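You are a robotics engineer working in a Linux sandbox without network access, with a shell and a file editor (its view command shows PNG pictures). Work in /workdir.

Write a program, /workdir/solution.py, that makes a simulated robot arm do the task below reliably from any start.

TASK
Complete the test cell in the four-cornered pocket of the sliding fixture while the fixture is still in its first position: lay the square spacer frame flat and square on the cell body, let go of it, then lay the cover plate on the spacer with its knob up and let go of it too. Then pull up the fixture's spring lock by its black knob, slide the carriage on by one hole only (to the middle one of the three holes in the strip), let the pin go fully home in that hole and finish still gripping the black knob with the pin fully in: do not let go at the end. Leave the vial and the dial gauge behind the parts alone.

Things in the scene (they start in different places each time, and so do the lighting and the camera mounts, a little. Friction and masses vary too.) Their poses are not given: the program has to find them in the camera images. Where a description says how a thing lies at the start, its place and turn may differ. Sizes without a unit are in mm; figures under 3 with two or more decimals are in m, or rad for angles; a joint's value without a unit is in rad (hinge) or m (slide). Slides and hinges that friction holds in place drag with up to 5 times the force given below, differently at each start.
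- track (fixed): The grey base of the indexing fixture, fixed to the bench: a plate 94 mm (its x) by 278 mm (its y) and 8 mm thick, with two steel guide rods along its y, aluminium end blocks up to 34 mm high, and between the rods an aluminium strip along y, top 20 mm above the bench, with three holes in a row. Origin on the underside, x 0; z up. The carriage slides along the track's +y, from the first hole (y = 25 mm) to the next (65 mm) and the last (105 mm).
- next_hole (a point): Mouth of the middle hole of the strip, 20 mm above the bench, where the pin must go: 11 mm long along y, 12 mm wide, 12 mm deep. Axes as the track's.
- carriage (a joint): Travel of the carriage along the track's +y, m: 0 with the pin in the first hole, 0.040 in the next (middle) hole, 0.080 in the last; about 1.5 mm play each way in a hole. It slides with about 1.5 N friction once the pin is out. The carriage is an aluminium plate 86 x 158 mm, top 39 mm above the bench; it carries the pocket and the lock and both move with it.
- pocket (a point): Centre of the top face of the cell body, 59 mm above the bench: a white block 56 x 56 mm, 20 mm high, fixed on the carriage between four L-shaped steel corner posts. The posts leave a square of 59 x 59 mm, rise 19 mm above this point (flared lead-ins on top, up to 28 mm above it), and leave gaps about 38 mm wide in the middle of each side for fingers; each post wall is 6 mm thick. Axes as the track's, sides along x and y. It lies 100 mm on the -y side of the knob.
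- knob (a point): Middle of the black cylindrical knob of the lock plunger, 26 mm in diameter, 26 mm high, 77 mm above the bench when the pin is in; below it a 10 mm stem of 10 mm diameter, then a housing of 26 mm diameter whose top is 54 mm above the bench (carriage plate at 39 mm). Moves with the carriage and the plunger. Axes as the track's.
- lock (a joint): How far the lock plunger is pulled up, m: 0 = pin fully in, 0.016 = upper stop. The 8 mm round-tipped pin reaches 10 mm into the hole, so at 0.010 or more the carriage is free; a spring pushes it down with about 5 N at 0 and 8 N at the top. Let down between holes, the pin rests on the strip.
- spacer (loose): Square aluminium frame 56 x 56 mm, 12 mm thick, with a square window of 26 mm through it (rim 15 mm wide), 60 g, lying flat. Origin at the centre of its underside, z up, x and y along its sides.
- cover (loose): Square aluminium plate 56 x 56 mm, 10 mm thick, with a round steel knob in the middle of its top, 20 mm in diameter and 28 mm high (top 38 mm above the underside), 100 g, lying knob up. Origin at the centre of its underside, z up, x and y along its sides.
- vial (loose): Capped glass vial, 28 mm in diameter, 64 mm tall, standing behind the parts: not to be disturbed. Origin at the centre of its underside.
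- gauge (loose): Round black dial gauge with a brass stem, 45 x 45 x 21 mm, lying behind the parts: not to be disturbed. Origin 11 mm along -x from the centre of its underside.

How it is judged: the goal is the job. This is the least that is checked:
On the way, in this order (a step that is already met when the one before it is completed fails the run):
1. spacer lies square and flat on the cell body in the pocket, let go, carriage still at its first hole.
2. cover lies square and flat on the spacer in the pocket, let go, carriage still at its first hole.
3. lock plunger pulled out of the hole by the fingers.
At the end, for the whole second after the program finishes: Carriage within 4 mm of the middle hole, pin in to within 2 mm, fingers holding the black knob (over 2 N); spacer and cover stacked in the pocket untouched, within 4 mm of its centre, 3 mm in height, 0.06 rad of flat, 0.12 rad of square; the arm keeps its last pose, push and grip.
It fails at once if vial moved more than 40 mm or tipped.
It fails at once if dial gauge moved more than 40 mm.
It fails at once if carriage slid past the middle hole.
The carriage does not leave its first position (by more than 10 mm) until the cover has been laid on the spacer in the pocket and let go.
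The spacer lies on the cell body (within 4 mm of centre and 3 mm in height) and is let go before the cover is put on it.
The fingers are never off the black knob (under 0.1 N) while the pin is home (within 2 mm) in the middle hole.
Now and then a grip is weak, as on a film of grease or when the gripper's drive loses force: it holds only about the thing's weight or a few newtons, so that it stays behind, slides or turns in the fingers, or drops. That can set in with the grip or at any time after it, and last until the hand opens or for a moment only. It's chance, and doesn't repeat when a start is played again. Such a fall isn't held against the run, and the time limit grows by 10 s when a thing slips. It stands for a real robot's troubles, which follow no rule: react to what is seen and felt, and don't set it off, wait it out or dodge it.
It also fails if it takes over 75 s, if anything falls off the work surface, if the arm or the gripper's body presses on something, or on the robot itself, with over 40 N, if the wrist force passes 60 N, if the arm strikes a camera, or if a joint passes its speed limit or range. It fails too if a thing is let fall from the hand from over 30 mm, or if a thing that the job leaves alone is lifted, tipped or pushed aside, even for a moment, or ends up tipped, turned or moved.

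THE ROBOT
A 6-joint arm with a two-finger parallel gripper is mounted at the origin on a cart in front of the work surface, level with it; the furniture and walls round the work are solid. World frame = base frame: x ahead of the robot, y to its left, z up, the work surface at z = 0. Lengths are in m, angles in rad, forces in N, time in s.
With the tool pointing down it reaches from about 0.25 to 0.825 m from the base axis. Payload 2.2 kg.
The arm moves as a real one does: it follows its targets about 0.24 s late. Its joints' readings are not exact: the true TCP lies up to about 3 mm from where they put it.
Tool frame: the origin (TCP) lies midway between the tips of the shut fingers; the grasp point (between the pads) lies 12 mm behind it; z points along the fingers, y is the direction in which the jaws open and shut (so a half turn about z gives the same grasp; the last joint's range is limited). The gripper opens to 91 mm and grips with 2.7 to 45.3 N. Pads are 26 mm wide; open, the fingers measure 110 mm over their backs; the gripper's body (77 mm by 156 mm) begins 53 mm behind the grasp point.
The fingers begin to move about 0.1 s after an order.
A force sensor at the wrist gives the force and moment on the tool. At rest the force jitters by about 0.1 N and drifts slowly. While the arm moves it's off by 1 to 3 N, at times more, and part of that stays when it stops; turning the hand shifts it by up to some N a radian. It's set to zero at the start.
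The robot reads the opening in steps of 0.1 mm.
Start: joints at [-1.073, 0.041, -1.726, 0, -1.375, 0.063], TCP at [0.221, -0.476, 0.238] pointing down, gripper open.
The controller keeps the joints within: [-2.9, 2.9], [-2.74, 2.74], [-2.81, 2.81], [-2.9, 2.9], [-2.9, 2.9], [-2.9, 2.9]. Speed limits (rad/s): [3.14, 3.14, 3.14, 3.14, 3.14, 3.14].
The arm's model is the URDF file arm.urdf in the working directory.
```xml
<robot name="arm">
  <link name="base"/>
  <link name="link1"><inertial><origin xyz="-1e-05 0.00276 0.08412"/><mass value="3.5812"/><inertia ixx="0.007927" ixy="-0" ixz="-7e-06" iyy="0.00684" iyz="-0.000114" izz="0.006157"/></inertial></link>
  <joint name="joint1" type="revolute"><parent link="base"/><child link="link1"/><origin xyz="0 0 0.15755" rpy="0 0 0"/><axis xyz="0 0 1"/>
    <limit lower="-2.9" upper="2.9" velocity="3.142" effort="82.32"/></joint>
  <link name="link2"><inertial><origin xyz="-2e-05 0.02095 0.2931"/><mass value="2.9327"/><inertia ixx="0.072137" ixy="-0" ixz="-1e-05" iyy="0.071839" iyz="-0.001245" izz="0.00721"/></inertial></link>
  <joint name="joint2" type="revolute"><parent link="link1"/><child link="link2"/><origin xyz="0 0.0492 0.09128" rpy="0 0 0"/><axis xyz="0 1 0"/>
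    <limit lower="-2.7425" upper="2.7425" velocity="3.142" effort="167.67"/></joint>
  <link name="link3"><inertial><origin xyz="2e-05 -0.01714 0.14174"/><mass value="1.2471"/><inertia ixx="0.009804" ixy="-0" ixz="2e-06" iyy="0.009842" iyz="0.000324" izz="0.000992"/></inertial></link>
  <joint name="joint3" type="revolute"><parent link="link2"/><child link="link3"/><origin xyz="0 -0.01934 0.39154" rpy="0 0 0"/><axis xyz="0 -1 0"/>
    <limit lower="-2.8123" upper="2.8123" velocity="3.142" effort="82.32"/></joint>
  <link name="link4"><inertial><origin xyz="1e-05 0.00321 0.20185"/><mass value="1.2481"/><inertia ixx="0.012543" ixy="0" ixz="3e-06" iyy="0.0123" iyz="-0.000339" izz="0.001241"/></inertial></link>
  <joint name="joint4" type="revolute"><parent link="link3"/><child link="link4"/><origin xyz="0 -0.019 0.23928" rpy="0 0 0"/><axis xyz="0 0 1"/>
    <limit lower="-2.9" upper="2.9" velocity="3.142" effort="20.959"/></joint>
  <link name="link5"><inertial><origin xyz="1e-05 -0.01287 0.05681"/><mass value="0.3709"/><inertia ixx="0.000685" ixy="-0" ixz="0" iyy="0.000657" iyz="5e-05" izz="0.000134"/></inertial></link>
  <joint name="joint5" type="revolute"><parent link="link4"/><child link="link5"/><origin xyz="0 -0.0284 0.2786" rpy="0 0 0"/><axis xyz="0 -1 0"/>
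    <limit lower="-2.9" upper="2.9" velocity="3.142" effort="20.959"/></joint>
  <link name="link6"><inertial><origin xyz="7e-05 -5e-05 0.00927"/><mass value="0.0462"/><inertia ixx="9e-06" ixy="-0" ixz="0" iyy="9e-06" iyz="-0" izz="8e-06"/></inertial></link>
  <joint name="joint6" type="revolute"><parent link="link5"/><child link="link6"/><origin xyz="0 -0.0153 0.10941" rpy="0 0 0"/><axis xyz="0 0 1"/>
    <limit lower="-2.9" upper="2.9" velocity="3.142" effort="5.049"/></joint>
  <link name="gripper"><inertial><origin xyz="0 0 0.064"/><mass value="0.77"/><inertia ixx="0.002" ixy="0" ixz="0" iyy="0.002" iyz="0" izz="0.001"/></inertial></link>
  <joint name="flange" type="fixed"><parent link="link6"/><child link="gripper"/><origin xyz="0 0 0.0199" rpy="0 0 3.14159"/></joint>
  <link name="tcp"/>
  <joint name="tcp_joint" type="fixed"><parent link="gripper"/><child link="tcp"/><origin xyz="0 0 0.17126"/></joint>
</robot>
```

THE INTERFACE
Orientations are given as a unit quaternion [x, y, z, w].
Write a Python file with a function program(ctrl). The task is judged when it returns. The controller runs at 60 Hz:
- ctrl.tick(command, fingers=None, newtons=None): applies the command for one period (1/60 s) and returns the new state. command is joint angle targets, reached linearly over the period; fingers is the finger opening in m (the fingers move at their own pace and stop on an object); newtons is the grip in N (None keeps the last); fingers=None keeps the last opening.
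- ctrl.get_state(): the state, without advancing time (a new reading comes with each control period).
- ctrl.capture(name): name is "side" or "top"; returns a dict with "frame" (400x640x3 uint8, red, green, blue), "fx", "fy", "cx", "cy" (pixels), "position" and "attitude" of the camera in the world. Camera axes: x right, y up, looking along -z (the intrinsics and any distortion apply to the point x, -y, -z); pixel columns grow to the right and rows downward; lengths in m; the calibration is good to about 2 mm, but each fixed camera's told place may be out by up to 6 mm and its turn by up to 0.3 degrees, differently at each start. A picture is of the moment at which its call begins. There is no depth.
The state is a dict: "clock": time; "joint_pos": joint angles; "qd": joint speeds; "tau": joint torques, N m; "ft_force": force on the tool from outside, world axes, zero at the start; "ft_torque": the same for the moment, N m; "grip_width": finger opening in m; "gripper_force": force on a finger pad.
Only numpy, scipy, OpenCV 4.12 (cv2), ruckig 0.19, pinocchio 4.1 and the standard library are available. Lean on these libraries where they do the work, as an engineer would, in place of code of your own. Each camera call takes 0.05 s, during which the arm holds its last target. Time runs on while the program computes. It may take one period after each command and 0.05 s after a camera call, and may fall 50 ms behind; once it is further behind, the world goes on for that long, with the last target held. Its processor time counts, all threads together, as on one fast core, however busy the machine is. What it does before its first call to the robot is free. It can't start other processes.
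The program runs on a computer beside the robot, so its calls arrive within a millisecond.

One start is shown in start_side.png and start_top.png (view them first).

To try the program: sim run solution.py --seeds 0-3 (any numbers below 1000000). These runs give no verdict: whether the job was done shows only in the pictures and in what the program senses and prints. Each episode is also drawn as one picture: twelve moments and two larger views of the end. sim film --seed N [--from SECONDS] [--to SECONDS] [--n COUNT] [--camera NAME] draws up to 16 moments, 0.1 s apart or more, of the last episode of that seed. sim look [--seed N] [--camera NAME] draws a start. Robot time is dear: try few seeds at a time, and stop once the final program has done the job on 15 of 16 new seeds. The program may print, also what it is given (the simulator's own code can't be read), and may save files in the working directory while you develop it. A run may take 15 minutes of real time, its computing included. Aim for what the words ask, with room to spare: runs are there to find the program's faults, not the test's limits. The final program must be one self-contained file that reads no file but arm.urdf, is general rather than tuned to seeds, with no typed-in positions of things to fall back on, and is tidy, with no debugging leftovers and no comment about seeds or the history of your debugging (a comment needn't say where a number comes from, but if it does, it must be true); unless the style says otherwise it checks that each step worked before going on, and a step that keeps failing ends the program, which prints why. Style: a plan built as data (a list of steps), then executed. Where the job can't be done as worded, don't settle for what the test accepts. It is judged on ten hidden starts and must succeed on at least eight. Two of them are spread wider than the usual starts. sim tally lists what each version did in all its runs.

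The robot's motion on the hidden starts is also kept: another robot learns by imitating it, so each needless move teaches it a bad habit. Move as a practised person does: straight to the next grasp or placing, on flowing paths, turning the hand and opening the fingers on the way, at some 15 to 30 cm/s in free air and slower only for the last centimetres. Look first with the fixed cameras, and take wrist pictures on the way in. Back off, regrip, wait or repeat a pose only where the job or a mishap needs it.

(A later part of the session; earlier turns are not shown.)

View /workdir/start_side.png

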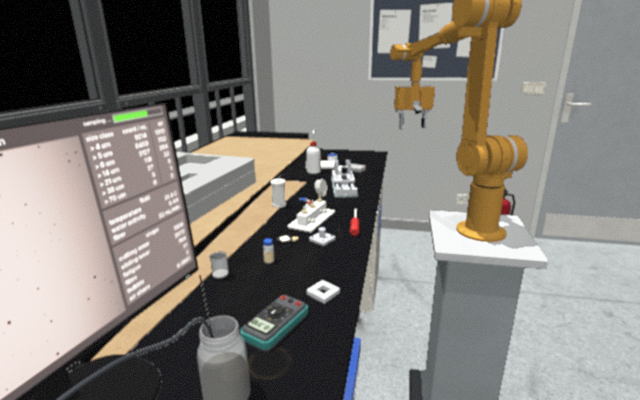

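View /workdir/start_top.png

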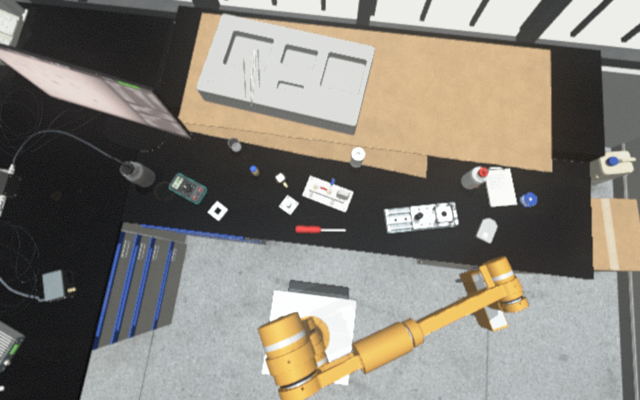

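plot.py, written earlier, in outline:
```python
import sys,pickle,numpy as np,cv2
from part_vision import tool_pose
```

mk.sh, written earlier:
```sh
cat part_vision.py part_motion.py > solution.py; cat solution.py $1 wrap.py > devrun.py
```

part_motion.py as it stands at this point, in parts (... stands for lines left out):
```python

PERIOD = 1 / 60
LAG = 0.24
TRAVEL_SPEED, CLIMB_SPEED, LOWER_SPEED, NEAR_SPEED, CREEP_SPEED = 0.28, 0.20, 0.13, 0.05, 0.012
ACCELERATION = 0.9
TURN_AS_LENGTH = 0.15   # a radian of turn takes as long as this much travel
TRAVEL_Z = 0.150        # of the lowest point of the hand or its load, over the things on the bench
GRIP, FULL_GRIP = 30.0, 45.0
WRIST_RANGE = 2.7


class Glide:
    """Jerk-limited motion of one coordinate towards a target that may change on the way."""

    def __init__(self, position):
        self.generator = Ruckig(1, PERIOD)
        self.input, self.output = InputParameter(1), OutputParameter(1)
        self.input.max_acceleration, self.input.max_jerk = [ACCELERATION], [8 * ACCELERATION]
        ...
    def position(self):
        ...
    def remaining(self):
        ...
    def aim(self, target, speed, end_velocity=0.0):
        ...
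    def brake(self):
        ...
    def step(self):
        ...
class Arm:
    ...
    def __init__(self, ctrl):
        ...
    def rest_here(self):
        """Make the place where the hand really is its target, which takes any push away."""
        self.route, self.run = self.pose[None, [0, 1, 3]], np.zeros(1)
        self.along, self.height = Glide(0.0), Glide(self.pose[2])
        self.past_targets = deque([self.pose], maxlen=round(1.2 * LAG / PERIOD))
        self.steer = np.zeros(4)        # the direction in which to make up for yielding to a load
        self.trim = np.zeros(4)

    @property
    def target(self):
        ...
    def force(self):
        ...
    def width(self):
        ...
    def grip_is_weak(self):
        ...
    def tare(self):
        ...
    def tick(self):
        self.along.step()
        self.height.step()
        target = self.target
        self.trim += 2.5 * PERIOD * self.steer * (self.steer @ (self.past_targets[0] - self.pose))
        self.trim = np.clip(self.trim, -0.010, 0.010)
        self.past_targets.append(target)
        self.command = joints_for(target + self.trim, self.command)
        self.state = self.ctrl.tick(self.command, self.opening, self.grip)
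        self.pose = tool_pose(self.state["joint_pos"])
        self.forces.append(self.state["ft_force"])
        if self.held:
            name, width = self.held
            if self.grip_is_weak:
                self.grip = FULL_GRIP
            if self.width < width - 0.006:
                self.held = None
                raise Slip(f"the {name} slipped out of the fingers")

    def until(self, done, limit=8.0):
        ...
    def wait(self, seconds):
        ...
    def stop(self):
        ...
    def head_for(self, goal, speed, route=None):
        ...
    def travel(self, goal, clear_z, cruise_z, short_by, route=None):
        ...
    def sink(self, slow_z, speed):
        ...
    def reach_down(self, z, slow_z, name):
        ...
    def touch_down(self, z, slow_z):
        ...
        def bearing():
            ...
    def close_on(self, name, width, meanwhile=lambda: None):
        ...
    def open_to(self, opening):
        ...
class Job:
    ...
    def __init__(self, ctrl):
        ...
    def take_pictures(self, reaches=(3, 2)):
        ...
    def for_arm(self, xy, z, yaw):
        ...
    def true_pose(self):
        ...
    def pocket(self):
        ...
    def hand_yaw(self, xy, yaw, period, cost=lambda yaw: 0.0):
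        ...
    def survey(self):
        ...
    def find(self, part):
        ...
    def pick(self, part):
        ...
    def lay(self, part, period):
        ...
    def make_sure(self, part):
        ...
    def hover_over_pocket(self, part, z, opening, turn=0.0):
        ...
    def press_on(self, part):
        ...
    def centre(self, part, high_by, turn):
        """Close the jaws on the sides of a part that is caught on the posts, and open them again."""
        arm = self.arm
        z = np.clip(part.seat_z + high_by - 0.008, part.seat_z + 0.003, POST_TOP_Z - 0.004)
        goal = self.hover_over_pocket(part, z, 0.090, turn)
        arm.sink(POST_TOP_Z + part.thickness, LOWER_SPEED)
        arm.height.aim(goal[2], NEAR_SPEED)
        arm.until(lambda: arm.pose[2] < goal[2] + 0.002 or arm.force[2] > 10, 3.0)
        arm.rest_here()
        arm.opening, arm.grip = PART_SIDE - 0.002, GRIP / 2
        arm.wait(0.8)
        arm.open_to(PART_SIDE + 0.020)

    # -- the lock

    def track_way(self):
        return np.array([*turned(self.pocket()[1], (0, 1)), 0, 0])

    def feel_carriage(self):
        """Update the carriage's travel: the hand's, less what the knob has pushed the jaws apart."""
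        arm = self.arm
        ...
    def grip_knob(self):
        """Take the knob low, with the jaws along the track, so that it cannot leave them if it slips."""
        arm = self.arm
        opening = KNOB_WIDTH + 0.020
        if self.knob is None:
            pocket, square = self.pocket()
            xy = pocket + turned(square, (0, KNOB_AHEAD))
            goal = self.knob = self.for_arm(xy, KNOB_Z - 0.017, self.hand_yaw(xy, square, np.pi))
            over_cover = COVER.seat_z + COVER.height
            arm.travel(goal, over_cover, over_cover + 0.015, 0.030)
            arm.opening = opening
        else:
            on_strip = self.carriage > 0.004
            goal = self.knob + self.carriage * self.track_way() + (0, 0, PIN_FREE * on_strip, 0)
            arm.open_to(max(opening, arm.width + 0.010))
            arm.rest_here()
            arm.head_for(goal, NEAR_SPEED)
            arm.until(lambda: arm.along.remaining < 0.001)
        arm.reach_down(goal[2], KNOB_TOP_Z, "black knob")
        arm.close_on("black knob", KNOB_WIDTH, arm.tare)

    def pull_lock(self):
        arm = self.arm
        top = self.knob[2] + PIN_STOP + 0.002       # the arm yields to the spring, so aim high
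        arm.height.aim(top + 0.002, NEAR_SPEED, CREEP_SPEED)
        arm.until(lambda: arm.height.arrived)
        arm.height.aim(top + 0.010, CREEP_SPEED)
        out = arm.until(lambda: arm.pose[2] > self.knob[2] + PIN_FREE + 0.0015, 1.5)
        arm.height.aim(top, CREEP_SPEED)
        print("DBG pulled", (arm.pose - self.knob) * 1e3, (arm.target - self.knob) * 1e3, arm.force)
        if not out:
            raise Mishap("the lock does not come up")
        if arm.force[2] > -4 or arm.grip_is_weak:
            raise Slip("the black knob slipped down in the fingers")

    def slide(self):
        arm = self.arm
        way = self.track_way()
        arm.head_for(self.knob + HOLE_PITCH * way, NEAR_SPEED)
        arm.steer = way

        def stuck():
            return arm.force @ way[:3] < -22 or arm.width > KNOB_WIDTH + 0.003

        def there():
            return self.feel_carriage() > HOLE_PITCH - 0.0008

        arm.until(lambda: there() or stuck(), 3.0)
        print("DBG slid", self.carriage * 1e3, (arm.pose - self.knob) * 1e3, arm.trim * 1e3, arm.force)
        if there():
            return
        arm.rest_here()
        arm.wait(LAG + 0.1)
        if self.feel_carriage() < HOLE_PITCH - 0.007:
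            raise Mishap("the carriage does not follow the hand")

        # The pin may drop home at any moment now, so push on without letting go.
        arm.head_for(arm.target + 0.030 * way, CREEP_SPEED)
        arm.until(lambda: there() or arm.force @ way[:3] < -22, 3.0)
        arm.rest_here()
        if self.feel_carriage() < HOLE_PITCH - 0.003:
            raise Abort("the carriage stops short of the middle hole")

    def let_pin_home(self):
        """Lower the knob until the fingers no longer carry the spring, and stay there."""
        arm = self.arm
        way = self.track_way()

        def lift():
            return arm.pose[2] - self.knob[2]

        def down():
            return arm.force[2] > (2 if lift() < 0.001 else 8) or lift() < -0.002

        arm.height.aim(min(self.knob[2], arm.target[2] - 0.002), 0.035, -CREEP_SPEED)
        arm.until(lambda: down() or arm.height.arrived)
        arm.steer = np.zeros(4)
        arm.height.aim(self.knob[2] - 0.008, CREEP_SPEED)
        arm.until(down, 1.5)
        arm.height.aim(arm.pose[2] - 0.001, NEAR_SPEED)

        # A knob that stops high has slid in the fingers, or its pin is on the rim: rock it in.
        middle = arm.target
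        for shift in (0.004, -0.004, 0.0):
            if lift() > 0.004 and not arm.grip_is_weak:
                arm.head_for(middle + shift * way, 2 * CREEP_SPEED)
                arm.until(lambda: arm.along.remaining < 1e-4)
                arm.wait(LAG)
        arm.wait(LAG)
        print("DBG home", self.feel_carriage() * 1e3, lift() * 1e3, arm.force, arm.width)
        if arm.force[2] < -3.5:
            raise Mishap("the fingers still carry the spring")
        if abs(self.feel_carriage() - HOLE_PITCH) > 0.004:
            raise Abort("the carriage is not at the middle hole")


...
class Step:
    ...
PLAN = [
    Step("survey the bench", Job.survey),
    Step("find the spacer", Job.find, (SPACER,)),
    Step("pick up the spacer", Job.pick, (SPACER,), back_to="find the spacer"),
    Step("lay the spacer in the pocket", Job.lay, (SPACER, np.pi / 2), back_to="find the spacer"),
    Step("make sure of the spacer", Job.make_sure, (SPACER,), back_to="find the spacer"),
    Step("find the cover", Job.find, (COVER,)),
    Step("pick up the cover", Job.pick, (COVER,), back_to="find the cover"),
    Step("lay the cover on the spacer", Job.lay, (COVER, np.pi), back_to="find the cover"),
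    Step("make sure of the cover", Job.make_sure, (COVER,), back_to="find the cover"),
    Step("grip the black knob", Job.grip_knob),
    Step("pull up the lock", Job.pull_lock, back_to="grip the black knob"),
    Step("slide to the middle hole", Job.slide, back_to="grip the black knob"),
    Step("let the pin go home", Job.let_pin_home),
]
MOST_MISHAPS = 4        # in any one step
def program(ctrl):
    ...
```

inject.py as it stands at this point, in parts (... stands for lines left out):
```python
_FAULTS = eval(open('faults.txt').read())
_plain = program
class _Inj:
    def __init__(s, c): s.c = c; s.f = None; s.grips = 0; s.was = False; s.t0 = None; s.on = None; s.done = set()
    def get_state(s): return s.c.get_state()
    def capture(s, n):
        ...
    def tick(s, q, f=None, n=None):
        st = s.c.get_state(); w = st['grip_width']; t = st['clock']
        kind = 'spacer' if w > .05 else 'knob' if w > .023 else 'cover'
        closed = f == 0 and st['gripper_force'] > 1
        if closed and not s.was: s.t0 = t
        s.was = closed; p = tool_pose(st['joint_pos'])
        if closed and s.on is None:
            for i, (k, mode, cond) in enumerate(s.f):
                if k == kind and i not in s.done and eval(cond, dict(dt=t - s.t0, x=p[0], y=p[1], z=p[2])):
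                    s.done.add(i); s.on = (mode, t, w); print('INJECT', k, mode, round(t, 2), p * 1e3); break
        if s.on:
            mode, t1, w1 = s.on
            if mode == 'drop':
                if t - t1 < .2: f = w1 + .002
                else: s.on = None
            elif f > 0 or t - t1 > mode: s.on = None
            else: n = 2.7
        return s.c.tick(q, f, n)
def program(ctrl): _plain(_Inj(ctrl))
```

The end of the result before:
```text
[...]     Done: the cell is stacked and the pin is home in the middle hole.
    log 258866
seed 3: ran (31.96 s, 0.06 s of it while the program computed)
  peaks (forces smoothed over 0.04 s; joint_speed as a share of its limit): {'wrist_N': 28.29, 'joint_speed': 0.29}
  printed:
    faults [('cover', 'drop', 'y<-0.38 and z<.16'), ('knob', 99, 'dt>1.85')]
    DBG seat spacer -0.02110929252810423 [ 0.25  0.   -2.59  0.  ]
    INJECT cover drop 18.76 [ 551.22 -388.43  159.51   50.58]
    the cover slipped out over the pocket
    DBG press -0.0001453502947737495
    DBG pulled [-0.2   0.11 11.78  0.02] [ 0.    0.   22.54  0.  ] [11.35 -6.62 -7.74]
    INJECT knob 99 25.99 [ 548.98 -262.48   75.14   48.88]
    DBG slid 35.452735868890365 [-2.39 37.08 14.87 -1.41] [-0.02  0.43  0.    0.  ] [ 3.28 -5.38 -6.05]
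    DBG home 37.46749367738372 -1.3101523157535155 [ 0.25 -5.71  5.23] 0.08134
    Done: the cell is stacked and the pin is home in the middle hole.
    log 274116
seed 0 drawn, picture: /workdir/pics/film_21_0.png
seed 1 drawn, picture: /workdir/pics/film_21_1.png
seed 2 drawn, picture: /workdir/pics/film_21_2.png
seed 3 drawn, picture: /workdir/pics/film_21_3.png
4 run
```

```bash
cd /workdir; python3 plot.py 272594 29.8 35 7; python3 plot.py 272818 7 9 12; sim tally | tail -5
```

View /workdir/pics/film_21_2.png

```text
29.80 [ 508.2 -224.3   77.5  269.1] [ 511.4 -236.1   75.1  267.6] [ 6.7  0.1 -8. ] [ -96.9 -103.4   12.6] 25.2 30.0
29.92 [ 506.6 -218.6   77.5  269.1] [ 509.4 -230.6   74.1  267.7] [ 5.3  0.8 -3.2] [-64.7 -75.2  14. ] 30.5 2.6
30.03 [ 509.4 -230.6   74.1  267.7] [ 508.3 -226.4   73.9  268.7] [ 3.9  1.7 -0.8] [-75.2 -47.2  11.6] 39.1 2.6
30.15 [ 509.4 -230.6   74.1  267.7] [ 508.5 -226.7   73.8  268.3] [ 1.4  0.4 -0.5] [-93.6  -6.9   7.2] 38.4 2.7
30.27 [ 509.4 -230.6   74.1  267.7] [ 508.8 -227.6   73.6  267.9] [ 2.5  0.7  3.4] [-99.4 -19.3   8.3] 36.5 2.7
30.38 [ 509.4 -230.6   74.1  267.7] [ 509.1 -229.    73.5  267. ] [ 3.2  3.   5.3] [-46.1 -30.    6.6] 25.1 45.0
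30.50 [ 509.4 -230.6   74.1  267.7] [ 508.8 -228.3   72.4  268.8] [ 1.6  6.6 -0.4] [ 7.6  1.3  9.7] 33.6 0.0
30.62 [ 508.8 -228.6   72.1  269.3] [ 508.6 -228.2   71.8  269.7] [ 1.6  6.   0.2] [ 3.6 -1.8 10.8] 44.4 0.0
30.73 [ 510.2 -231.7   72.1  269.1] [ 508.6 -228.2   71.8  269.8] [ 1.5  6.2  0. ] [ 3.9 -1.9 10.2] 46.2 0.0
30.85 [ 510.5 -232.6   70.7  269.1] [ 508.1 -228.7   70.9  270.3] [ 1.   5.8  0.2] [ 6.  -2.8 10.2] 46.3 0.0
30.97 [ 510.5 -232.6   69.5  269.1] [ 508.5 -230.5   70.3  269.5] [ 1.9  5.8 -0.4] [ 2.8 -2.4 10. ] 44.0 0.0
31.08 [ 510.5 -232.6   69.5  269.1] [ 508.9 -231.5   69.8  269.1] [ 1.8  6.  -0.2] [ 4.  -2.   9.5] 32.6 0.0
31.20 [ 510.5 -232.6   69.5  269.1] [ 508.9 -230.8   69.4  269.3] [-2.7  6.7  4. ] [ 11.7  76.4  17.2] 25.2 30.0
31.32 [ 510.5 -232.6   72.8  269.1] [ 508.9 -231.    69.5  269.3] [-2.1  8.2  3.1] [ 40.2  56.6  18.1] 25.2 30.0
31.43 [ 510.5 -232.6   78.2  269.1] [ 509.  -231.    69.5  269.3] [-4.7  8.5  2.7] [  58.7  105.1   17.7] 25.2 30.0
31.55 [ 510.5 -232.6   80.   269.1] [ 508.9 -231.    69.8  269.3] [-2.4  7.4 -3.7] [ 32.7  62.6  17.1] 25.2 30.0
31.67 [ 510.5 -232.6   81.4  269.1] [ 508.8 -231.    71.2  269.3] [ 0.2  6.  -8.3] [  9.5  22.7  18.1] 25.2 30.0
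31.78 [ 510.2 -231.4   81.4  269.1] [ 508.9 -231.    75.1  269.3] [-1.2  8.1 -7.9] [ 49.7  45.4  18.6] 25.2 30.0
31.90 [ 508.8 -226.4   80.   269.1] [ 508.8 -231.    76.6  269.3] [  1.8   5.2 -27.5] [-0.7 -8.9 18.8] 25.2 30.0
32.02 [ 507.4 -221.3   78.6  269.1] [ 508.7 -231.    76.7  267.9] [  7.8   0.6 -40.8] [ -83.  -114.4   22.4] 25.2 30.0
32.13 [ 505.9 -215.7   77.5  269.1] [ 508.2 -229.1   76.7  265.9] [  7.4  -0.1 -37.7] [ -81.3 -104.2   25.6] 25.2 30.0
32.25 [ 504.6 -211.2   77.5  269.1] [ 507.1 -224.9   76.6  265.2] [  5.6  -0.6 -33.7] [-82.6 -82.5  26. ] 25.2 30.0
32.37 [ 504.3 -210.    77.5  269.1] [ 505.8 -220.2   76.6  265.1] [  5.6   0.7 -32.5] [-78.4 -69.2  25.1] 25.2 30.0
32.48 [ 503.9 -208.5   77.5  269.1] [ 504.9 -216.9   76.6  265.1] [  4.8   0.2 -32. ] [-78.9 -62.8  26.8] 25.2 30.0
32.60 [ 503.5 -207.    77.5  269.1] [ 504.3 -214.8   76.6  265. ] [  5.3  -0.5 -32. ] [-83.  -60.6  27. ] 25.2 30.0
32.72 [ 503.2 -206.    77.5  269.1] [ 503.9 -213.1   76.6  264.9] [  5.   -0.4 -31.2] [-81.8 -61.1  27.9] 25.2 30.0
32.83 [ 503.  -205.4   77.5  269.1] [ 503.5 -211.7   76.6  264.9] [  5.1  -0.1 -31.5] [-80.2 -60.   26.6] 25.2 30.0
32.95 [ 503.  -205.2   77.1  269.1] [ 503.2 -210.7   76.6  264.9] [  5.1   0.1 -31.1] [-80.2 -61.8  27.2] 25.2 30.0
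33.07 [ 503.  -205.2   73.5  269.1] [ 503.1 -210.1   76.5  264.8] [  4.3  -0.1 -29.7] [-81.7 -49.8  26. ] 25.2 30.0
33.18 [ 503.  -205.3   69.4  269.1] [ 503.1 -210.1   76.4  264.7] [  1.4   1.3 -22.2] [-49.8   6.5  24.9] 25.2 30.0
33.30 [ 503.  -205.4   65.4  269.1] [ 503.3 -210.1   76.2  264.4] [-4.9  2.1 -6.9] [-34.9 124.6  23.3] 25.2 30.0
33.42 [ 503.1 -205.5   61.3  269.1] [ 503.4 -210.1   75.1  264.6] [-7.5  2.4 -7.6] [-24.  164.6  21.2] 25.2 30.0
33.53 [ 503.1 -205.6   59.2  269.1] [ 503.4 -210.1   72.3  264.6] [-9.   3.3 -6.7] [-13.2 177.4  20.6] 25.2 30.0
33.65 [ 503.1 -205.6   57.8  269.1] [ 503.4 -210.1   69.1  264.6] [-7.8  3.3 -5.9] [-13.3 178.   20.6] 25.2 30.0
33.77 [ 503.1 -205.6   56.4  269.1] [ 503.4 -210.1   66.8  264.6] [-7.8  3.2 -6. ] [-10.4 186.5  21.3] 25.2 30.0
33.88 [ 503.1 -205.6   55.   269.1] [ 503.4 -210.1   65.2  264.6] [-8.9  3.1 -5.2] [ -8.6 189.2  21.7] 25.2 30.0
34.00 [ 503.1 -205.6   53.6  269.1] [ 503.4 -210.1   63.7  264.6] [-8.7  2.7 -4.9] [ -5.2 191.8  20.2] 25.2 30.0
34.12 [ 503.1 -205.6   52.2  269.1] [ 503.4 -210.1   62.3  264.6] [-9.2  3.5 -4.8] [ -4.6 193.9  20.6] 25.2 30.0
34.23 [ 503.1 -205.6   51.5  269.1] [ 503.4 -210.    60.9  264.6] [-9.3  3.2 -4.2] [ -4.4 197.6  20.3] 25.2 30.0
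34.35 [ 503.1 -205.6   51.5  269.1] [ 503.5 -210.    60.2  264.6] [-10.2   4.3   1.7] [  14.9  219.3   21.8] 25.2 30.0
34.47 [ 503.1 -205.6   51.5  269.1] [ 503.5 -210.    60.2  264.6] [-10.5   4.4   1.9] [  15.7  218.4   21.3] 25.2 30.0
34.58 [ 503.1 -205.6   52.7  269.1] [ 503.5 -210.1   60.2  264.6] [-11.5   5.    2.9] [  25.6  240.    22.4] 25.2 30.0
34.70 [ 503.1 -205.6   57.7  269.1] [ 503.5 -210.1   60.2  264.6] [-11.5   5.1   2.8] [  25.7  239.5   20.1] 25.2 30.0
7.00 [  456.6   145.9   153.6 -1731.6] [  472.2   212.8   159.8 -1714.6] [ 3.5 -1.6  0.1] [ -6.7 -10.1   0.7] 55.7 30.0
7.20 [  447.3    90.7   153.6 -1743.3] [  461.4   157.6   159.8 -1726.1] [ 2.6 -1.8 -0.2] [ -5.1 -10.6   2.5] 55.7 30.0
7.40 [  439.7    35.2   153.6 -1754.9] [  452.6   102.2   159.7 -1737.6] [ 3.  -0.9  1.3] [-5.7 -9.6 -1.1] 55.7 30.0
7.60 [  434.1   -20.5   153.6 -1766.6] [  446.     46.7   159.7 -1749.3] [ 3.6 -1.2 -1.1] [ -6.2 -12.8   0.5] 57.4 0.0
7.80 [  430.6   -76.4   153.6 -1778.2] [  441.     -9.2   159.7 -1761. ] [ 4.1 -0.6  0.3] [ -7.3 -10.7   0.4] 52.5 0.0
8.00 [  429.4  -126.9   153.6 -1788.7] [  435.7   -65.2   159.4 -1772.9] [ 2.5 -2.7  0.4] [ -6.8 -12.7   1.3] 31.1 0.0
8.20 [  429.5  -146.3   153.6 -1792.8] [  430.1  -113.4   156.9 -1784.8] [ 2.3 -1.7  0.4] [-10.2 -10.8   1.1] 9.0 0.0
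8.40 [  429.5  -144.8   153.6 -1792.9] [  428.9  -137.8   156.3 -1790.3] [ 3.7 -2.6  0.8] [ -8.8 -11.2  -0.5] 0.8 0.0
8.60 [  430.4  -117.1   153.6 -1792.8] [  429.4  -141.8   154.7 -1792. ] [ 4.  -2.9 -0.3] [-13.  -11.3   0.3] 19.7 0.0
8.80 [  432.1   -63.2   153.6 -1792.8] [  434.2  -119.3   155.9 -1796.8] [ 4.8 -2.4 -0.7] [-11.5 -11.8   0.1] 41.9 0.0
9.00 [  433.8    -7.2   153.6 -1792.8] [  437.    -71.3   156.  -1795.5] [ 3.5 -3.9  1.5] [ -7.9 -11.2  -1.3] 64.1 0.0
version 4, devrun.py: 3 runs, on seeds 0-2; peak wrist force 1 N, highest fall 0 mm, largest shift of a thing to be left alone 0 mm
version 5, devrun.py: 3 runs, on seeds 0-2; peak wrist force 15 N, highest fall 0 mm, largest shift of a thing to be left alone 0 mm
version 6, devrun.py: 4 runs, on seeds 0-3; peak wrist force 23 N, highest fall 0 mm, largest shift of a thing to be left alone 0 mm
version 7, devrun.py: 4 runs, on seeds 0-3; peak wrist force 40 N, highest fall 122 mm, largest shift of a thing to be left alone 0 mm
The program as it stands hasn't run.
```

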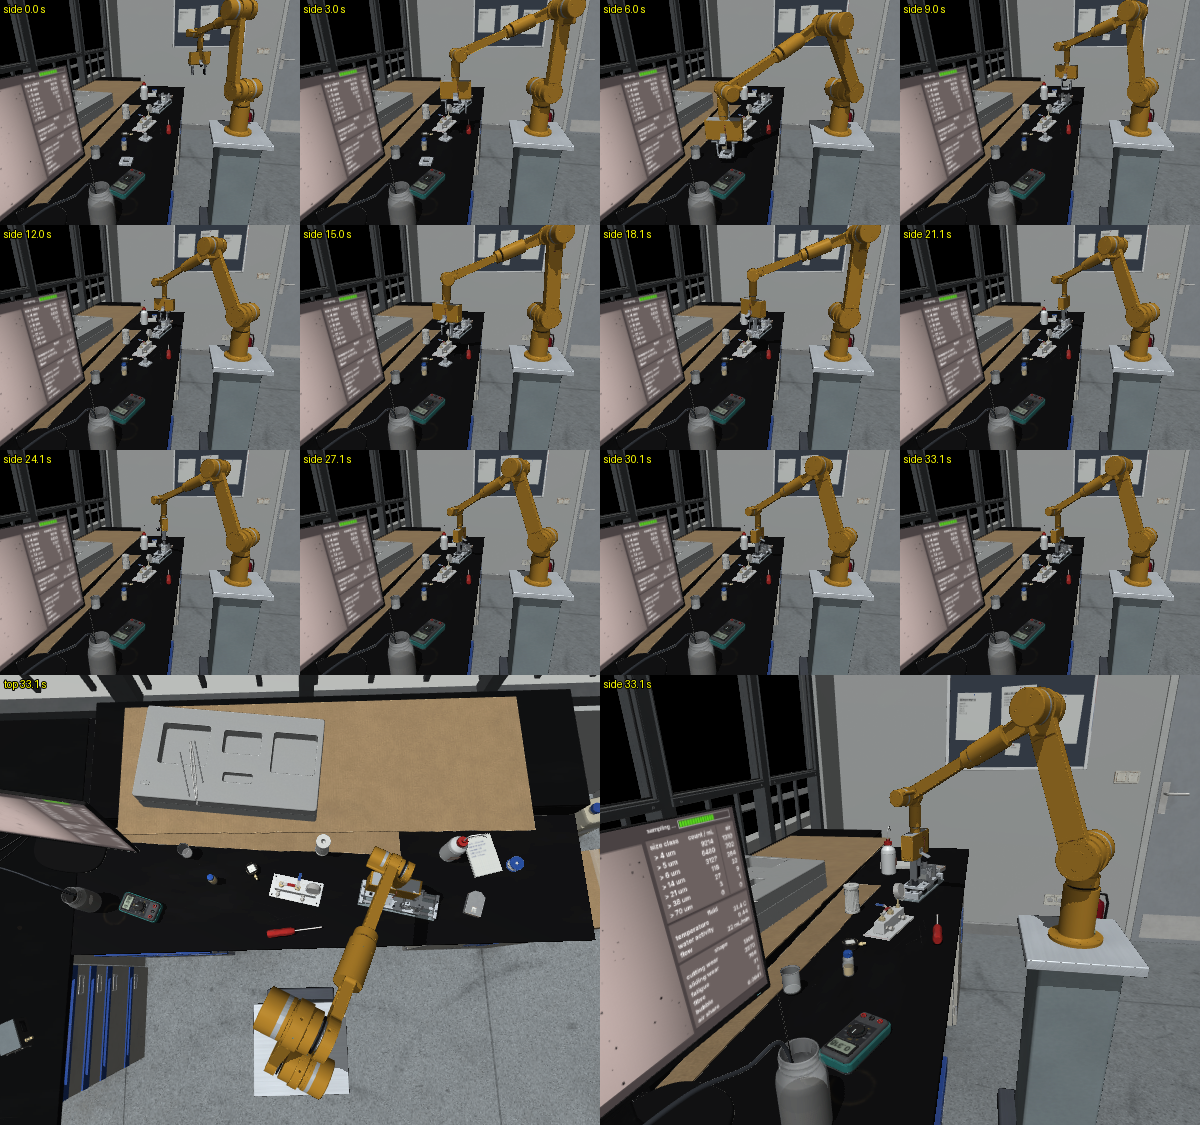

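```bash
cd /workdir; python3 - <<'E'
s=open('part_motion.py').read()
def rep(a,b):
    global s
    assert s.count(a)==1,a
    s=s.replace(a,b)
rep('''        self.steer = np.zeros(4)        # the direction in which to make up for yielding to a load
        self.trim = np.zeros(4)
''','''        self.steer = np.zeros(4)        # the direction in which to make up for yielding to a load
        self.gives = []                 # (direction, least, most): give way to force outside this range
        self.trim = np.zeros(4)         # what those two have added to the target
''')
rep('''        self.trim = np.clip(self.trim, -0.010, 0.010)
''','''        for direction, least, most in self.gives:
            force = direction @ self.force
            self.trim[:3] += GIVE_RATE * PERIOD * direction * (force - np.clip(force, least, most))
        self.trim = np.clip(self.trim, -0.010, 0.010)
''')
rep("self.trim += 2.5 * PERIOD","self.trim += STEER_RATE * PERIOD")
rep("WRIST_RANGE = 2.7\n","WRIST_RANGE = 2.7\nSTEER_RATE = 2.5        # per second\nGIVE_RATE = 0.0005      # m/s per N\n")
rep('''            arm.until(lambda: arm.along.remaining < 0.001)
        arm.reach_down(goal[2], KNOB_TOP_Z, "black knob")
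        arm.close_on("black knob", KNOB_WIDTH, arm.tare)
''','''            arm.height.aim(goal[2], NEAR_SPEED)
            arm.until(lambda: np.linalg.norm(arm.pose[:3] - goal[:3]) < 0.001, 1.5)
        arm.reach_down(goal[2], KNOB_TOP_Z, "black knob")
        arm.close_on("black knob", KNOB_WIDTH, arm.tare)
        self.give_to_guides()

    def give_to_guides(self):
        """Give way across the track, and up and down beyond what the lock's spring accounts for."""
        up = np.array([0.0, 0.0, 1.0])
        self.arm.gives = [(np.cross(up, self.track_way()[:3]), -3, 3), (up, -11, 9)]
''')
a=s.index("        if self.feel_carriage() < HOLE_PITCH - 0.007");b=s.index("    def let_pin_home")
s=s[:a]+'''        if self.feel_carriage() < HOLE_PITCH - 0.0025:
            raise Mishap("the carriage does not follow the hand")

        # The pin is over the hole and may be home already, so the fingers must stay on the knob.
        self.give_to_guides()
        arm.head_for(self.knob + (HOLE_PITCH + 0.0005) * way, NEAR_SPEED)
        arm.until(lambda: arm.along.arrived)

'''+s[b:]
rep('''        if abs(self.feel_carriage() - HOLE_PITCH) > 0.004:
            raise Abort("the carriage is not at the middle hole")
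''','''        if abs(self.feel_carriage() - HOLE_PITCH) > 0.003:
            raise Abort("the carriage is not at the middle hole")
        if arm.width > KNOB_WIDTH + 0.002 or arm.state["gripper_force"] < 2:
            raise Abort("the fingers do not hold the black knob")
''')
rep("(2 if lift() < 0.001 else 8)","(2 if lift() < 0.001 else 7)")
open('part_motion.py','w').write(s)

s=open('inject.py').read()
s=s.replace("def program(ctrl): _plain(_Inj(ctrl))","""def program(ctrl):
    inj = _Inj(ctrl); lay = Job.lay
    def bad(self, part, period):
        for k, mode, v in inj.f:
            if k == 'off' and mode == part.name: self.in_hand = self.in_hand + v
        lay(self, part, period)
    for i, st in enumerate(PLAN):
        if st.action is lay: PLAN[i] = Step(st.name, bad, st.arguments, st.back_to)
    _plain(inj)""")
open('inject.py','w').write(s)
E
cat > faults.txt <<'E'
{272818:[('off','spacer',[.004,.003,0,0]),('off','cover',[.003,-.004,0,.05]),('knob',99,'dt>1.9')],
 272594:[('off','spacer',[.009,0,0,0]),('off','cover',[0,.009,0,0]),('knob',99,'dt>1.5')],
 258866:[('spacer','drop','y<-0.37'),('knob',99,'dt>2.2')],
 274116:[('cover','drop','y<-0.345'),('knob',99,'dt>1.85')]}
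E
sh mk.sh inject.py; sim run devrun.py --seeds 0-3
```

```text
seed 0: ran (28.03 s, 0.05 s of it while the program computed)
  peaks (forces smoothed over 0.04 s; joint_speed as a share of its limit): {'wrist_N': 13.69, 'joint_speed': 0.3}
  printed:
    faults [('off', 'spacer', [0.004, 0.003, 0, 0]), ('off', 'cover', [0.003, -0.004, 0, 0.05]), ('knob', 99, 'dt>1.9')]
    DBG seat spacer 0.15378203606944418 [ 5.63  3.   -3.57  0.  ]
    DBG seat cover 0.12587413902528932 [  3.    -4.   -15.38  50.14]
    DBG pulled [-0.07  0.46 11.66  0.85] [ 0.    0.   22.34  0.  ] [ 9.4 -7.3 -7.5]
    INJECT knob 99 24.78 [ 515.81 -332.29   76.52 -288.88]
    DBG slid 39.20593853119952 [13.15 36.99 18.26 -0.75] [ 2.37 -0.35  0.    0.  ] [-3.23 -3.93 -5.29]
    DBG home 39.81718691890182 -0.49631190147580995 [-1.1  -3.82  5.06] 0.025759999999999998
    Done: the cell is stacked and the pin is home in the middle hole.
    log 272818
seed 1: ran (38.75 s, 0.07 s of it while the program computed)
  peaks (forces smoothed over 0.04 s; joint_speed as a share of its limit): {'wrist_N': 40.96, 'joint_speed': 0.29}
  printed:
    faults [('off', 'spacer', [0.009, 0, 0, 0]), ('off', 'cover', [0, 0.009, 0, 0]), ('knob', 99, 'dt>1.5')]
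    DBG seat spacer 24.97652017108304 [ 8.09  0.   -3.18  0.  ]
    DBG press 1.7238627940230344e-05
    DBG seat cover 14.595394109083838 [ -0.26   9.   -15.49  -1.37]
    DBG press 0.012894832181001292
    DBG press 0.0002992472507689359
    DBG pulled [-0.35  0.47 11.62  0.39] [ 0.   -0.   23.34  0.  ] [10.46 -3.81 -7.26]
    INJECT knob 99 32.53 [ 510.49 -233.12   73.85  265.96]
    DBG slid 16.76757517321405 [-5.12 18.25 14.03 -2.66] [ 2.   -0.74  0.    0.  ] [ 1.69 -5.27 -5.34]
    32.9 s, slide to the middle hole: the carriage does not follow the hand
    DBG pulled [-5.04 17.66 11.87  0.46] [-4.45 16.15 21.54  0.  ] [ 0.97 -1.33 -7.71]
    DBG slid 39.26172529996098 [-10.45  37.85  16.45  -5.79] [-1.62  7.83 -5.79  0.  ] [ -0.69  -7.61 -10.45]
    DBG home 40.32150072031658 0.21740575618925395 [-10.04  -2.79  10.94] 0.025199999999999997
    Done: the cell is stacked and the pin is home in the middle hole.
    log 272594
seed 2: ran (34.51 s, 0.07 s of it while the program computed)
  peaks (forces smoothed over 0.04 s; joint_speed as a share of its limit): {'wrist_N': 41.8, 'joint_speed': 0.57}
  printed:
    faults [('spacer', 'drop', 'y<-0.37'), ('knob', 99, 'dt>2.2')]
    INJECT spacer drop 9.18 [  461.48  -370.76   158.32 -1787.6 ]
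    the spacer slipped out over the pocket
    DBG press 0.014477517483918761
    DBG press 0.00032224712510661724
    DBG seat cover 3.0230318684609236 [  0.3    0.   -15.47   0.26]
    DBG pulled [-0.11  0.39 11.76  0.3 ] [ 0.    0.   22.34  0.  ] [11.11 -5.2  -7.59]
    INJECT knob 99 31.74 [ 512.31 -307.8    75.76 -242.1 ]
    DBG slid 39.23178068089148 [11.5  37.57 17.78  0.93] [ 2.06 -0.86 -0.64  0.  ] [-1.53 -2.35 -4.23]
    DBG home 39.65394124542168 -1.363072734321319 [-0.25 -1.72  4.67] 0.025759999999999998
    Done: the cell is stacked and the pin is home in the middle hole.
    log 258866
seed 3: ran (28.82 s)
  peaks (forces smoothed over 0.04 s; joint_speed as a share of its limit): {'wrist_N': 14.16, 'joint_speed': 0.29}
  printed:
    faults [('cover', 'drop', 'y<-0.345'), ('knob', 99, 'dt>1.85')]
    DBG seat spacer 2.5636446421475334 [ 0.34  0.   -2.59  0.  ]
    INJECT cover drop 18.23 [ 514.36 -347.45  166.92   34.49]
    the cover slipped out over the pocket
    DBG press -0.00011299495566738371
    DBG pulled [-0.25  0.05 11.59  0.19] [ 0.   -0.   22.34  0.  ] [10.09 -5.49 -7.25]
    INJECT knob 99 25.4 [ 548.96 -261.66   74.61   47.39]
    DBG slid 37.41640466518685 [-2.17 38.99 14.63 -2.93] [1.82 1.77 0.   0.  ] [ 0.22 -5.41 -5.66]
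    DBG home 37.493309178670465 -1.3531910211279918 [-0.11 -5.3   5.15] 0.027859999999999996
    Done: the cell is stacked and the pin is home in the middle hole.
    log 274116
seed 0 drawn, picture: /workdir/pics/film_25_0.png
seed 1 drawn, picture: /workdir/pics/film_25_1.png
seed 2 drawn, picture: /workdir/pics/film_25_2.png
seed 3 drawn, picture: /workdir/pics/film_25_3.png
4 run
```

```bash
cd /workdir; python3 - <<'E'
from plot import *
import subprocess
for tag in (272594,258866):
    t,C,A,F,T,W,G=load(tag);n=np.linalg.norm(F,axis=1);last=-9
    for i in np.where(n>24)[0]:
        if t[i]-last>1: print(tag,t[i],flush=True);subprocess.run(['python3','plot.py',str(tag),str(t[i]-.35),str(t[i]+.6),'5'])
        last=t[i]
E
```

```text
272594 9.7
9.35 [ 533.7 -347.3   88.5  268.9] [ 535.2 -347.9  104.   269.2] [ 0.8  5.3 -0.6] [ 3.8  0.1  9.7] 55.9 10.0
9.43 [ 533.7 -347.3   84.3  268.9] [ 534.6 -347.7   97.9  269. ] [ 1.3  6.2 -0.3] [ 4.3 -1.4 11. ] 55.9 10.0
9.52 [ 533.7 -347.3   80.2  268.9] [ 534.3 -347.6   92.9  268.9] [ 1.   6.1 -0.4] [ 4.4 -1.3 13.5] 55.9 10.0
9.60 [ 533.7 -347.3   76.   268.9] [ 534.2 -347.5   88.3  268.9] [ 1.1  6.8  0.3] [ 4.9 -3.5 10.1] 55.9 10.0
9.68 [ 534.3 -347.6   87.1  268.9] [ 534.6 -347.8   86.9  268.9] [-0.4  9.  21.9] [ 58.8  96.4   1.2] 55.6 45.0
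9.77 [ 534.3 -347.6   87.1  268.9] [ 535.7 -348.4   86.2  269. ] [ 3.1  5.9  4.3] [  2.9 -17.8   9.3] 56.1 0.9
9.85 [ 534.3 -347.6   87.1  268.9] [ 535.2 -348.1   84.3  268.9] [ 2.8  5.9 -0.2] [  0.9 -33.5   7.6] 62.4 0.8
9.93 [ 534.3 -347.6   87.1  268.9] [ 535.1 -348.2   84.3  268.8] [ 1.4  6.   0.1] [ 4.3 -1.3  9.6] 71.3 0.0
10.02 [ 534.3 -347.6   88.3  268.9] [ 534.6 -347.8   84.3  268.9] [ 1.3  6.3 -0.2] [ 3.9 -1.4  9.1] 75.2 0.0
10.10 [ 534.3 -347.6   93.4  268.9] [ 533.8 -347.4   84.3  268.9] [ 1.9  6.  -0.1] [ 5.3 -0.3  9.5] 75.9 0.0
10.18 [ 534.3 -347.6   99.8  268.9] [ 532.7 -346.8   84.3  268.9] [ 1.7  6.2  0.8] [ 2.4 -3.  10.8] 76.0 0.0
10.27 [ 534.5 -347.6  103.6  268.9] [ 531.3 -345.9   85.7  268.8] [ 2.2  5.4  0.4] [ 5.2 -1.8 10. ] 76.0 0.0
272594 20.8167
20.47 [ 544.2 -353.7  100.8  270.1] [ 545.5 -354.2  116.3  270.5] [ 2.   5.7 -2.6] [ 5.6 -0.7  9.2] 19.3 30.0
20.55 [ 544.2 -353.7   96.6  270.1] [ 545.  -354.   110.2  270.2] [ 1.3  5.7 -1. ] [ 4.8 -1.1  9.3] 19.3 30.0
20.63 [ 544.2 -353.7   92.5  270.1] [ 544.8 -354.   105.2  270.1] [ 1.   5.2 -1.3] [ 4.3 -2.7 10.2] 19.3 30.0
20.72 [ 544.2 -353.7   88.4  270.1] [ 544.7 -353.9  101.   270.1] [-0.6  8.5 11.9] [ 25.3  26.1   6.9] 19.3 30.1
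20.80 [ 545.  -354.3  100.7  270.1] [ 545.8 -355.   100.5  270. ] [-2.4  9.6 21.1] [ 35.8  52.3   5.2] 19.3 30.2
20.88 [ 545.  -354.3  100.7  270.1] [ 546.1 -355.3   99.5  270.1] [ 0.6  6.1  0.2] [18.8 -3.4 11.2] 20.6 1.7
20.97 [ 545.  -354.3  100.7  270.1] [ 545.6 -355.2   98.1  269.9] [ 1.4  6.2 -0.3] [ 8.  -0.9 10.5] 27.9 0.2
21.05 [ 545.  -354.3  100.8  270.1] [ 545.6 -355.1   98.1  270. ] [ 1.3  7.   0.8] [ 21.1   4.7  10.8] 36.4 0.4
21.13 [ 545.  -354.3  102.6  270.1] [ 544.9 -354.6   98.2  270.1] [ 1.9  7.8  2.2] [ 26.5 -12.5  11.6] 39.3 1.3
21.22 [ 545.  -354.3  109.4  270.1] [ 544.2 -354.3   98.2  270. ] [ 2.   6.8  2.4] [ 15.7 -14.8  11.4] 39.9 1.3
21.30 [ 545.  -354.3  118.8  270.1] [ 542.8 -353.6   98.1  270. ] [ 2.1  6.2  0.8] [ 6.2 -7.  11.2] 40.0 0.4
21.38 [ 545.  -354.3  126.7  270.1] [ 541.1 -352.5  100.2  269.9] [ 1.1  5.5 -1.1] [ 6.2 -1.3  9.3] 40.0 0.0
272594 22.9
22.55 [ 541.6 -345.1   96.7  268.7] [ 541.5 -345.1  108.9  268.7] [ 1.6  6.  -0.2] [ 5.  -1.6  9.7] 36.0 0.0
22.63 [ 541.6 -345.1   92.5  268.7] [ 541.5 -345.1  104.3  268.7] [ 1.   5.3  0.8] [ 3.2 -2.1  9.8] 36.0 0.1
22.72 [ 541.6 -345.1   88.3  268.7] [ 541.6 -345.2  100.1  268.7] [ 1.4  5.   0.6] [ 2.6 -0.6 10.8] 36.0 0.1
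22.80 [ 541.6 -345.1   84.2  268.7] [ 541.6 -345.2   95.8  268.7] [ 1.1  6.3  0.6] [ 1.5 -3.8 10.1] 36.0 0.1
22.88 [ 541.6 -345.1   81.2  268.7] [ 541.8 -345.3   93.5  268.2] [-3.5  9.9 21.2] [18.  80.4 -0. ] 36.0 10.8
22.97 [ 541.8 -345.3   94.2  268.2] [ 542.3 -345.7   93.3  267.7] [-6.5 10.6 27.6] [ 19.  138.6  -6.1] 36.0 13.9
23.05 [ 541.8 -345.3   99.   268.2] [ 542.4 -345.7   93.3  267.7] [-6.  10.8 26.4] [ 23.4 117.6  -2.8] 36.0 13.5
23.13 [ 541.8 -345.3  108.7  268.2] [ 542.4 -345.7   93.3  267.7] [-5.5 10.4 24. ] [ 23.4 109.9  -1.7] 36.0 12.4
23.22 [ 541.8 -345.3  119.5  268.2] [ 542.1 -345.4   93.9  268. ] [ 3.5  5.8  5.8] [-10.6 -27.7  13.2] 36.0 3.0
23.30 [ 541.8 -345.3  127.4  268.2] [ 538.8 -343.5   95.7  267.9] [ 1.5  6.7  0. ] [ 6.9 -1.   9.6] 36.0 0.0
23.38 [ 541.6 -345.1  129.9  268.6] [ 537.8 -343.   103.3  267.9] [ 0.9  6.3  0.1] [  5.2   0.7  10.1] 36.0 0.0
23.47 [ 541.6 -345.1  130.   268.7] [ 539.6 -344.   114.1  267.9] [ 1.9  5.2  0.3] [ 2.9 -1.6 11. ] 39.8 0.0
272594 34.9
34.55 [ 510.1 -232.8   78.7  268.7] [ 510.  -231.2   69.3  269.2] [-4.1  6.5  3.1] [ 21.9  93.7  22.5] 25.2 30.0
34.63 [ 510.  -232.8   79.9  268.7] [ 509.9 -231.2   69.5  269.1] [-0.3  6.1 -3.2] [ 14.8  26.5  22.9] 25.2 30.0
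34.72 [ 510.  -232.8   80.9  268.7] [ 509.8 -231.1   70.9  269.1] [ 2.2  4.8 -7.8] [ -7.4 -19.1  23. ] 25.2 30.0
34.80 [ 510.  -232.7   81.6  268.7] [ 509.8 -231.2   73.9  269.2] [ 2.4  6.8 -7.6] [ 33.6 -24.3  21.6] 25.2 30.0
34.88 [ 509.3 -230.1   80.7  268.7] [ 509.7 -231.3   76.2  269.2] [  5.6   6.8 -19.4] [ 28.1 -77.8  23.3] 25.2 30.0
34.97 [ 508.3 -226.4   79.3  268.7] [ 509.7 -231.3   76.4  269.2] [  7.4   5.7 -29.5] [   8.7 -105.4   22.1] 25.2 30.0
35.05 [ 507.4 -222.7   77.4  268.7] [ 509.7 -231.3   76.5  269.1] [ 10.    3.2 -40.2] [ -33.9 -147.8   23.6] 25.2 30.0
35.13 [ 506.6 -218.8   75.2  268.7] [ 509.3 -230.2   76.4  267.6] [ 12.5   1.3 -37.3] [ -62.  -193.3   27.6] 25.2 30.0
35.22 [ 505.7 -214.6   74.   268.7] [ 508.8 -228.    76.3  266.7] [  9.7   0.5 -31.1] [ -69.7 -150.8   27.7] 25.2 30.0
35.30 [ 505.  -211.2   73.2  268.7] [ 508.2 -225.5   76.3  265.8] [  7.9   0.2 -25.6] [ -75.8 -106.7   25.9] 25.2 30.0
35.38 [ 504.7 -210.1   72.6  268.7] [ 507.4 -222.5   76.2  265. ] [  5.9   0.5 -21.1] [-79.  -65.2  25.3] 25.2 30.0
35.47 [ 504.4 -209.1   72.2  268.7] [ 506.7 -220.    76.1  264.6] [  3.7  -0.2 -16.7] [-82.3 -36.6  26. ] 25.2 30.0
258866 13.9583
13.61 [  479.   -442.4    65.1 -1812.9] [  478.9  -442.2    67.  -1812.9] [-0.9 -1.5 -0.1] [ 0.5 -0.5  1.7] 90.0 0.0
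13.69 [  478.9  -442.2    67.  -1812.9] [  478.9  -442.3    66.  -1812.9] [-0.4 -0.8 -0.1] [ 1.4  2.   0.9] 90.0 0.1
13.78 [  478.9  -442.2    67.  -1812.9] [  478.9  -442.3    66.  -1812.9] [-0.9 -0.3  0.5] [  6.9  15.3   0.7] 86.2 0.4
13.86 [  478.9  -442.2    67.  -1812.9] [  478.5  -442.2    66.  -1813.4] [-7.9  5.1  7.5] [119.5 170.7 -20.1] 78.0 5.7
13.94 [  478.9  -442.2    67.  -1812.9] [  476.7  -440.8    65.6 -1813.8] [-13.1  11.2  14.6] [227.1 290.6 -42. ] 69.0 9.9
14.03 [  478.9  -442.2    67.  -1812.9] [  474.1  -439.3    65.4 -1814.2] [-21.8  15.3  25.7] [316.6 479.4 -55.2] 59.9 16.9
14.11 [  478.9  -442.2    67.  -1812.9] [  472.7  -438.9    65.6 -1814.9] [-22.7  17.9  30.2] [361.2 526.5 -62.4] 55.3 19.2
14.19 [  478.9  -442.2    67.  -1812.9] [  472.7  -439.     65.8 -1814.9] [-21.6  17.9  30.1] [359.3 495.5 -64.1] 54.5 18.7
14.28 [  478.9  -442.2    67.  -1812.9] [  472.8  -439.     65.9 -1814.9] [-21.2  17.7  29.2] [356.4 487.6 -62.6] 54.3 18.4
14.36 [  478.9  -442.2    67.  -1812.9] [  472.8  -439.     66.  -1814.9] [-21.2  17.7  29.5] [354.9 487.2 -62.8] 54.3 18.5
14.44 [  478.9  -442.2    67.  -1812.9] [  472.8  -439.     66.  -1814.9] [-20.5  17.7  29.5] [352.9 477.3 -63.5] 54.3 18.3
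14.53 [  478.9  -442.2    67.  -1812.9] [  473.   -439.1    66.  -1814.8] [-17.9  16.2  27.2] [329.6 411.1 -59.3] 54.7 16.9
```

```bash
cd /workdir; python3 - <<'E'
s=open('part_motion.py').read()
def rep(a,b):
    global s
    assert s.count(a)==1,a
    s=s.replace(a,b)
rep("GRIP, FULL_GRIP = 30.0, 45.0","GRIP, LIGHT_GRIP = 30.0, 6.0")
rep('''        if self.held:
            name, width = self.held
            if self.grip_is_weak:
                self.grip = FULL_GRIP
            if self.width < width - 0.006:
                self.held = None
                raise Slip(f"the {name} slipped out of the fingers")
''','''        if self.held and self.width < self.held[1] - 0.006:
            name, self.held = self.held[0], None
            raise Slip(f"the {name} slipped out of the fingers")
''')
rep("GRIP / 2","LIGHT_GRIP")
rep("        arm.wait(0.8)\n","        arm.until(lambda: arm.width < PART_SIDE + 0.001, 1.0)\n")
rep('''        top = self.knob[2] + PIN_STOP + 0.002       # the arm yields to the spring, so aim high
        arm.height.aim(top + 0.002, NEAR_SPEED, CREEP_SPEED)
        arm.until(lambda: arm.height.arrived)
        arm.height.aim(top + 0.010, CREEP_SPEED)
''','''        top = self.knob[2] + PIN_STOP + (-0.002 if self.pin_on_strip else 0.001)
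        arm.height.aim(top, NEAR_SPEED, CREEP_SPEED)
        arm.until(lambda: arm.height.arrived)
        arm.height.aim(top + 0.012, CREEP_SPEED)        # the arm yields to the spring: go on by feel
''')
rep('''            on_strip = self.carriage > 0.004
''','')
rep("PIN_FREE * on_strip","PIN_FREE * self.pin_on_strip")
rep('''    def track_way(self):''','''    @property
    def pin_on_strip(self):
        """Whether the pin, if let go, would rest between the holes."""
        return self.carriage > 0.004

    def track_way(self):''')
rep("HOLE_PITCH - 0.0025","HOLE_PITCH - 0.0016")
open('part_motion.py','w').write(s)
E
sh mk.sh; sim run devrun.py --seeds 10-17 | grep -v drawn
```

```text
seed 10: ran (26.6 s)
  peaks (forces smoothed over 0.04 s; joint_speed as a share of its limit): {'wrist_N': 14.55, 'joint_speed': 0.33}
  printed:
    DBG seat spacer -0.009424941460417502 [ 0.34  0.   -3.81  0.  ]
    DBG seat cover 2.415050253415152 [  0.32   0.   -15.19   0.26]
    DBG pulled [-0.23  0.02 11.57  0.05] [ 0.    0.   21.46  0.  ] [10.5  -4.87 -7.73]
    DBG slid 39.27484024304017 [ 8.22 38.4  12.84 -3.01] [3.61 2.29 0.   0.  ] [-0.72 -6.26 -6.85]
    DBG home 40.36420440759816 0.07460513398196977 [-9.   -1.41 11.37] 0.025199999999999997
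    Done: the cell is stacked and the pin is home in the middle hole.
    log 261815
seed 11: ran (27.98 s, 0.05 s of it while the program computed)
  peaks (forces smoothed over 0.04 s; joint_speed as a share of its limit): {'wrist_N': 14.98, 'joint_speed': 0.26}
  printed:
    DBG seat spacer 0.05153722192133281 [-0.91  0.   -3.85  0.  ]
    DBG seat cover -0.09940440621877822 [  0.05   0.   -15.48  -5.3 ]
    DBG pulled [-0.12  0.44 11.53  0.54] [ 0.    0.   21.26  0.  ] [ 8.9  -6.38 -7.59]
    DBG slid 39.21934807442424 [11.08 37.62 15.73 -0.5 ] [ 2.24 -0.64  0.    0.  ] [-4.34 -3.53 -8.42]
    DBG home 40.189434214469415 0.13492722259678125 [-10.95   2.93   9.96] 0.025199999999999997
    Done: the cell is stacked and the pin is home in the middle hole.
    log 250121
seed 12: ran (26.38 s, 0.07 s of it while the program computed)
  peaks (forces smoothed over 0.04 s; joint_speed as a share of its limit): {'wrist_N': 20.53, 'joint_speed': 0.43}
  printed:
    DBG seat spacer -0.01722970109580002 [ 1.16  0.   -3.12  0.  ]
    DBG seat cover -0.05430605071948813 [  0.25   0.   -15.31   0.24]
    DBG pulled [-0.24 -0.15 11.72 -0.08] [ 0.   -0.   20.86  0.  ] [ 9.56 -8.1  -7.37]
    DBG slid 39.26257572811829 [ 7.53 38.53 13.32 -2.15] [2.9 1.  0.  0. ] [-0.02 -6.13 -7.76]
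    DBG home 40.334778377696 0.015305318098929321 [-9.85 -0.31 18.11] 0.025199999999999997
    Done: the cell is stacked and the pin is home in the middle hole.
    log 253793
seed 13: ran (27.34 s, 0.07 s of it while the program computed)
  peaks (forces smoothed over 0.04 s; joint_speed as a share of its limit): {'wrist_N': 14.58, 'joint_speed': 0.28}
  printed:
    DBG seat spacer -0.016508645046126036 [-0.27  0.   -3.59  0.  ]
    DBG seat cover -0.07814372289779992 [ -0.02   0.   -15.13   0.48]
    DBG pulled [-0.24  0.19 11.6   0.24] [ 0.   -0.   21.46  0.  ] [ 9.61 -5.26 -7.54]
    DBG slid 39.22327634845259 [ 5.68 38.81 15.12 -0.96] [ 2.47 -0.12  0.    0.  ] [-3.73 -3.94 -8.27]
    DBG home 40.162250169133394 0.14069935668428735 [-11.31   1.19   9.64] 0.025199999999999997
    Done: the cell is stacked and the pin is home in the middle hole.
    log 272962
seed 14: ran (28.17 s)
  peaks (forces smoothed over 0.04 s; joint_speed as a share of its limit): {'wrist_N': 13.55, 'joint_speed': 0.32}
  printed:
    DBG seat spacer -0.8262581611379327 [ 0.53  0.   -2.95  0.  ]
    DBG seat cover -0.07293169558236778 [  0.01   0.   -15.24   0.06]
    DBG pulled [-0.74  2.1  11.61  1.66] [ 0.   -0.   21.66  0.  ] [ 9.03 -0.79 -7.6 ]
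    DBG slid 39.245539948730105 [-8.29 38.36 16.33 -0.69] [ 1.45  0.2  -0.3   0.  ] [ -3.8   -3.78 -11.38]
    DBG home 39.908001863435 0.11621054915655904 [-10.3    0.18   7.76] 0.025199999999999997
    Done: the cell is stacked and the pin is home in the middle hole.
    log 248949
seed 15: ran (27.06 s, 0.06 s of it while the program computed)
  peaks (forces smoothed over 0.04 s; joint_speed as a share of its limit): {'wrist_N': 16.18, 'joint_speed': 0.26}
  printed:
    DBG seat spacer -0.015423143917808746 [ 1.1   0.   -3.35  0.  ]
    DBG seat cover -0.06719094962076566 [ -0.37   0.   -15.17   1.19]
    DBG pulled [-0.21  0.05 11.59  0.01] [ 0.    0.   21.06  0.  ] [ 9.55 -6.54 -7.42]
    DBG slid 39.27578578145909 [10.61 37.82 13.24 -2.27] [3.13 1.07 0.   0.  ] [-0.83 -4.91 -7.27]
    DBG home 40.326856026242965 0.059108450451067496 [-8.65  1.22 13.52] 0.025199999999999997
    Done: the cell is stacked and the pin is home in the middle hole.
    log 252711
seed 16: stopped at 7.93 s: the arm or the gripper's body pressed on something with over 40 N (7.93 s, 0.07 s of it while the program computed)
  peaks (forces smoothed over 0.04 s; joint_speed as a share of its limit): {'wrist_N': 53.89, 'joint_speed': 0.43}
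  printed:
    log 246657
seed 17: ran (27.97 s)
  peaks (forces smoothed over 0.04 s; joint_speed as a share of its limit): {'wrist_N': 17.64, 'joint_speed': 0.3}
  printed:
    DBG seat spacer 0.06971910523831393 [ 0.24  0.   -3.39  0.  ]
    DBG seat cover -0.05361940052345249 [ -0.19   0.   -15.19  -0.41]
    DBG pulled [-0.31 -0.16 11.7  -0.05] [ 0.   -0.   21.06  0.  ] [10.11 -6.92 -7.32]
    DBG slid 39.23821884326791 [ 3.02 39.12 13.42 -2.31] [2.55 1.33 0.   0.  ] [ 0.47 -6.58 -7.12]
    DBG home 40.26974787356114 0.0011888615943922431 [-8.39 -0.84 15.3 ] 0.025199999999999997
    Done: the cell is stacked and the pin is home in the middle hole.
    log 269871
8 run
```

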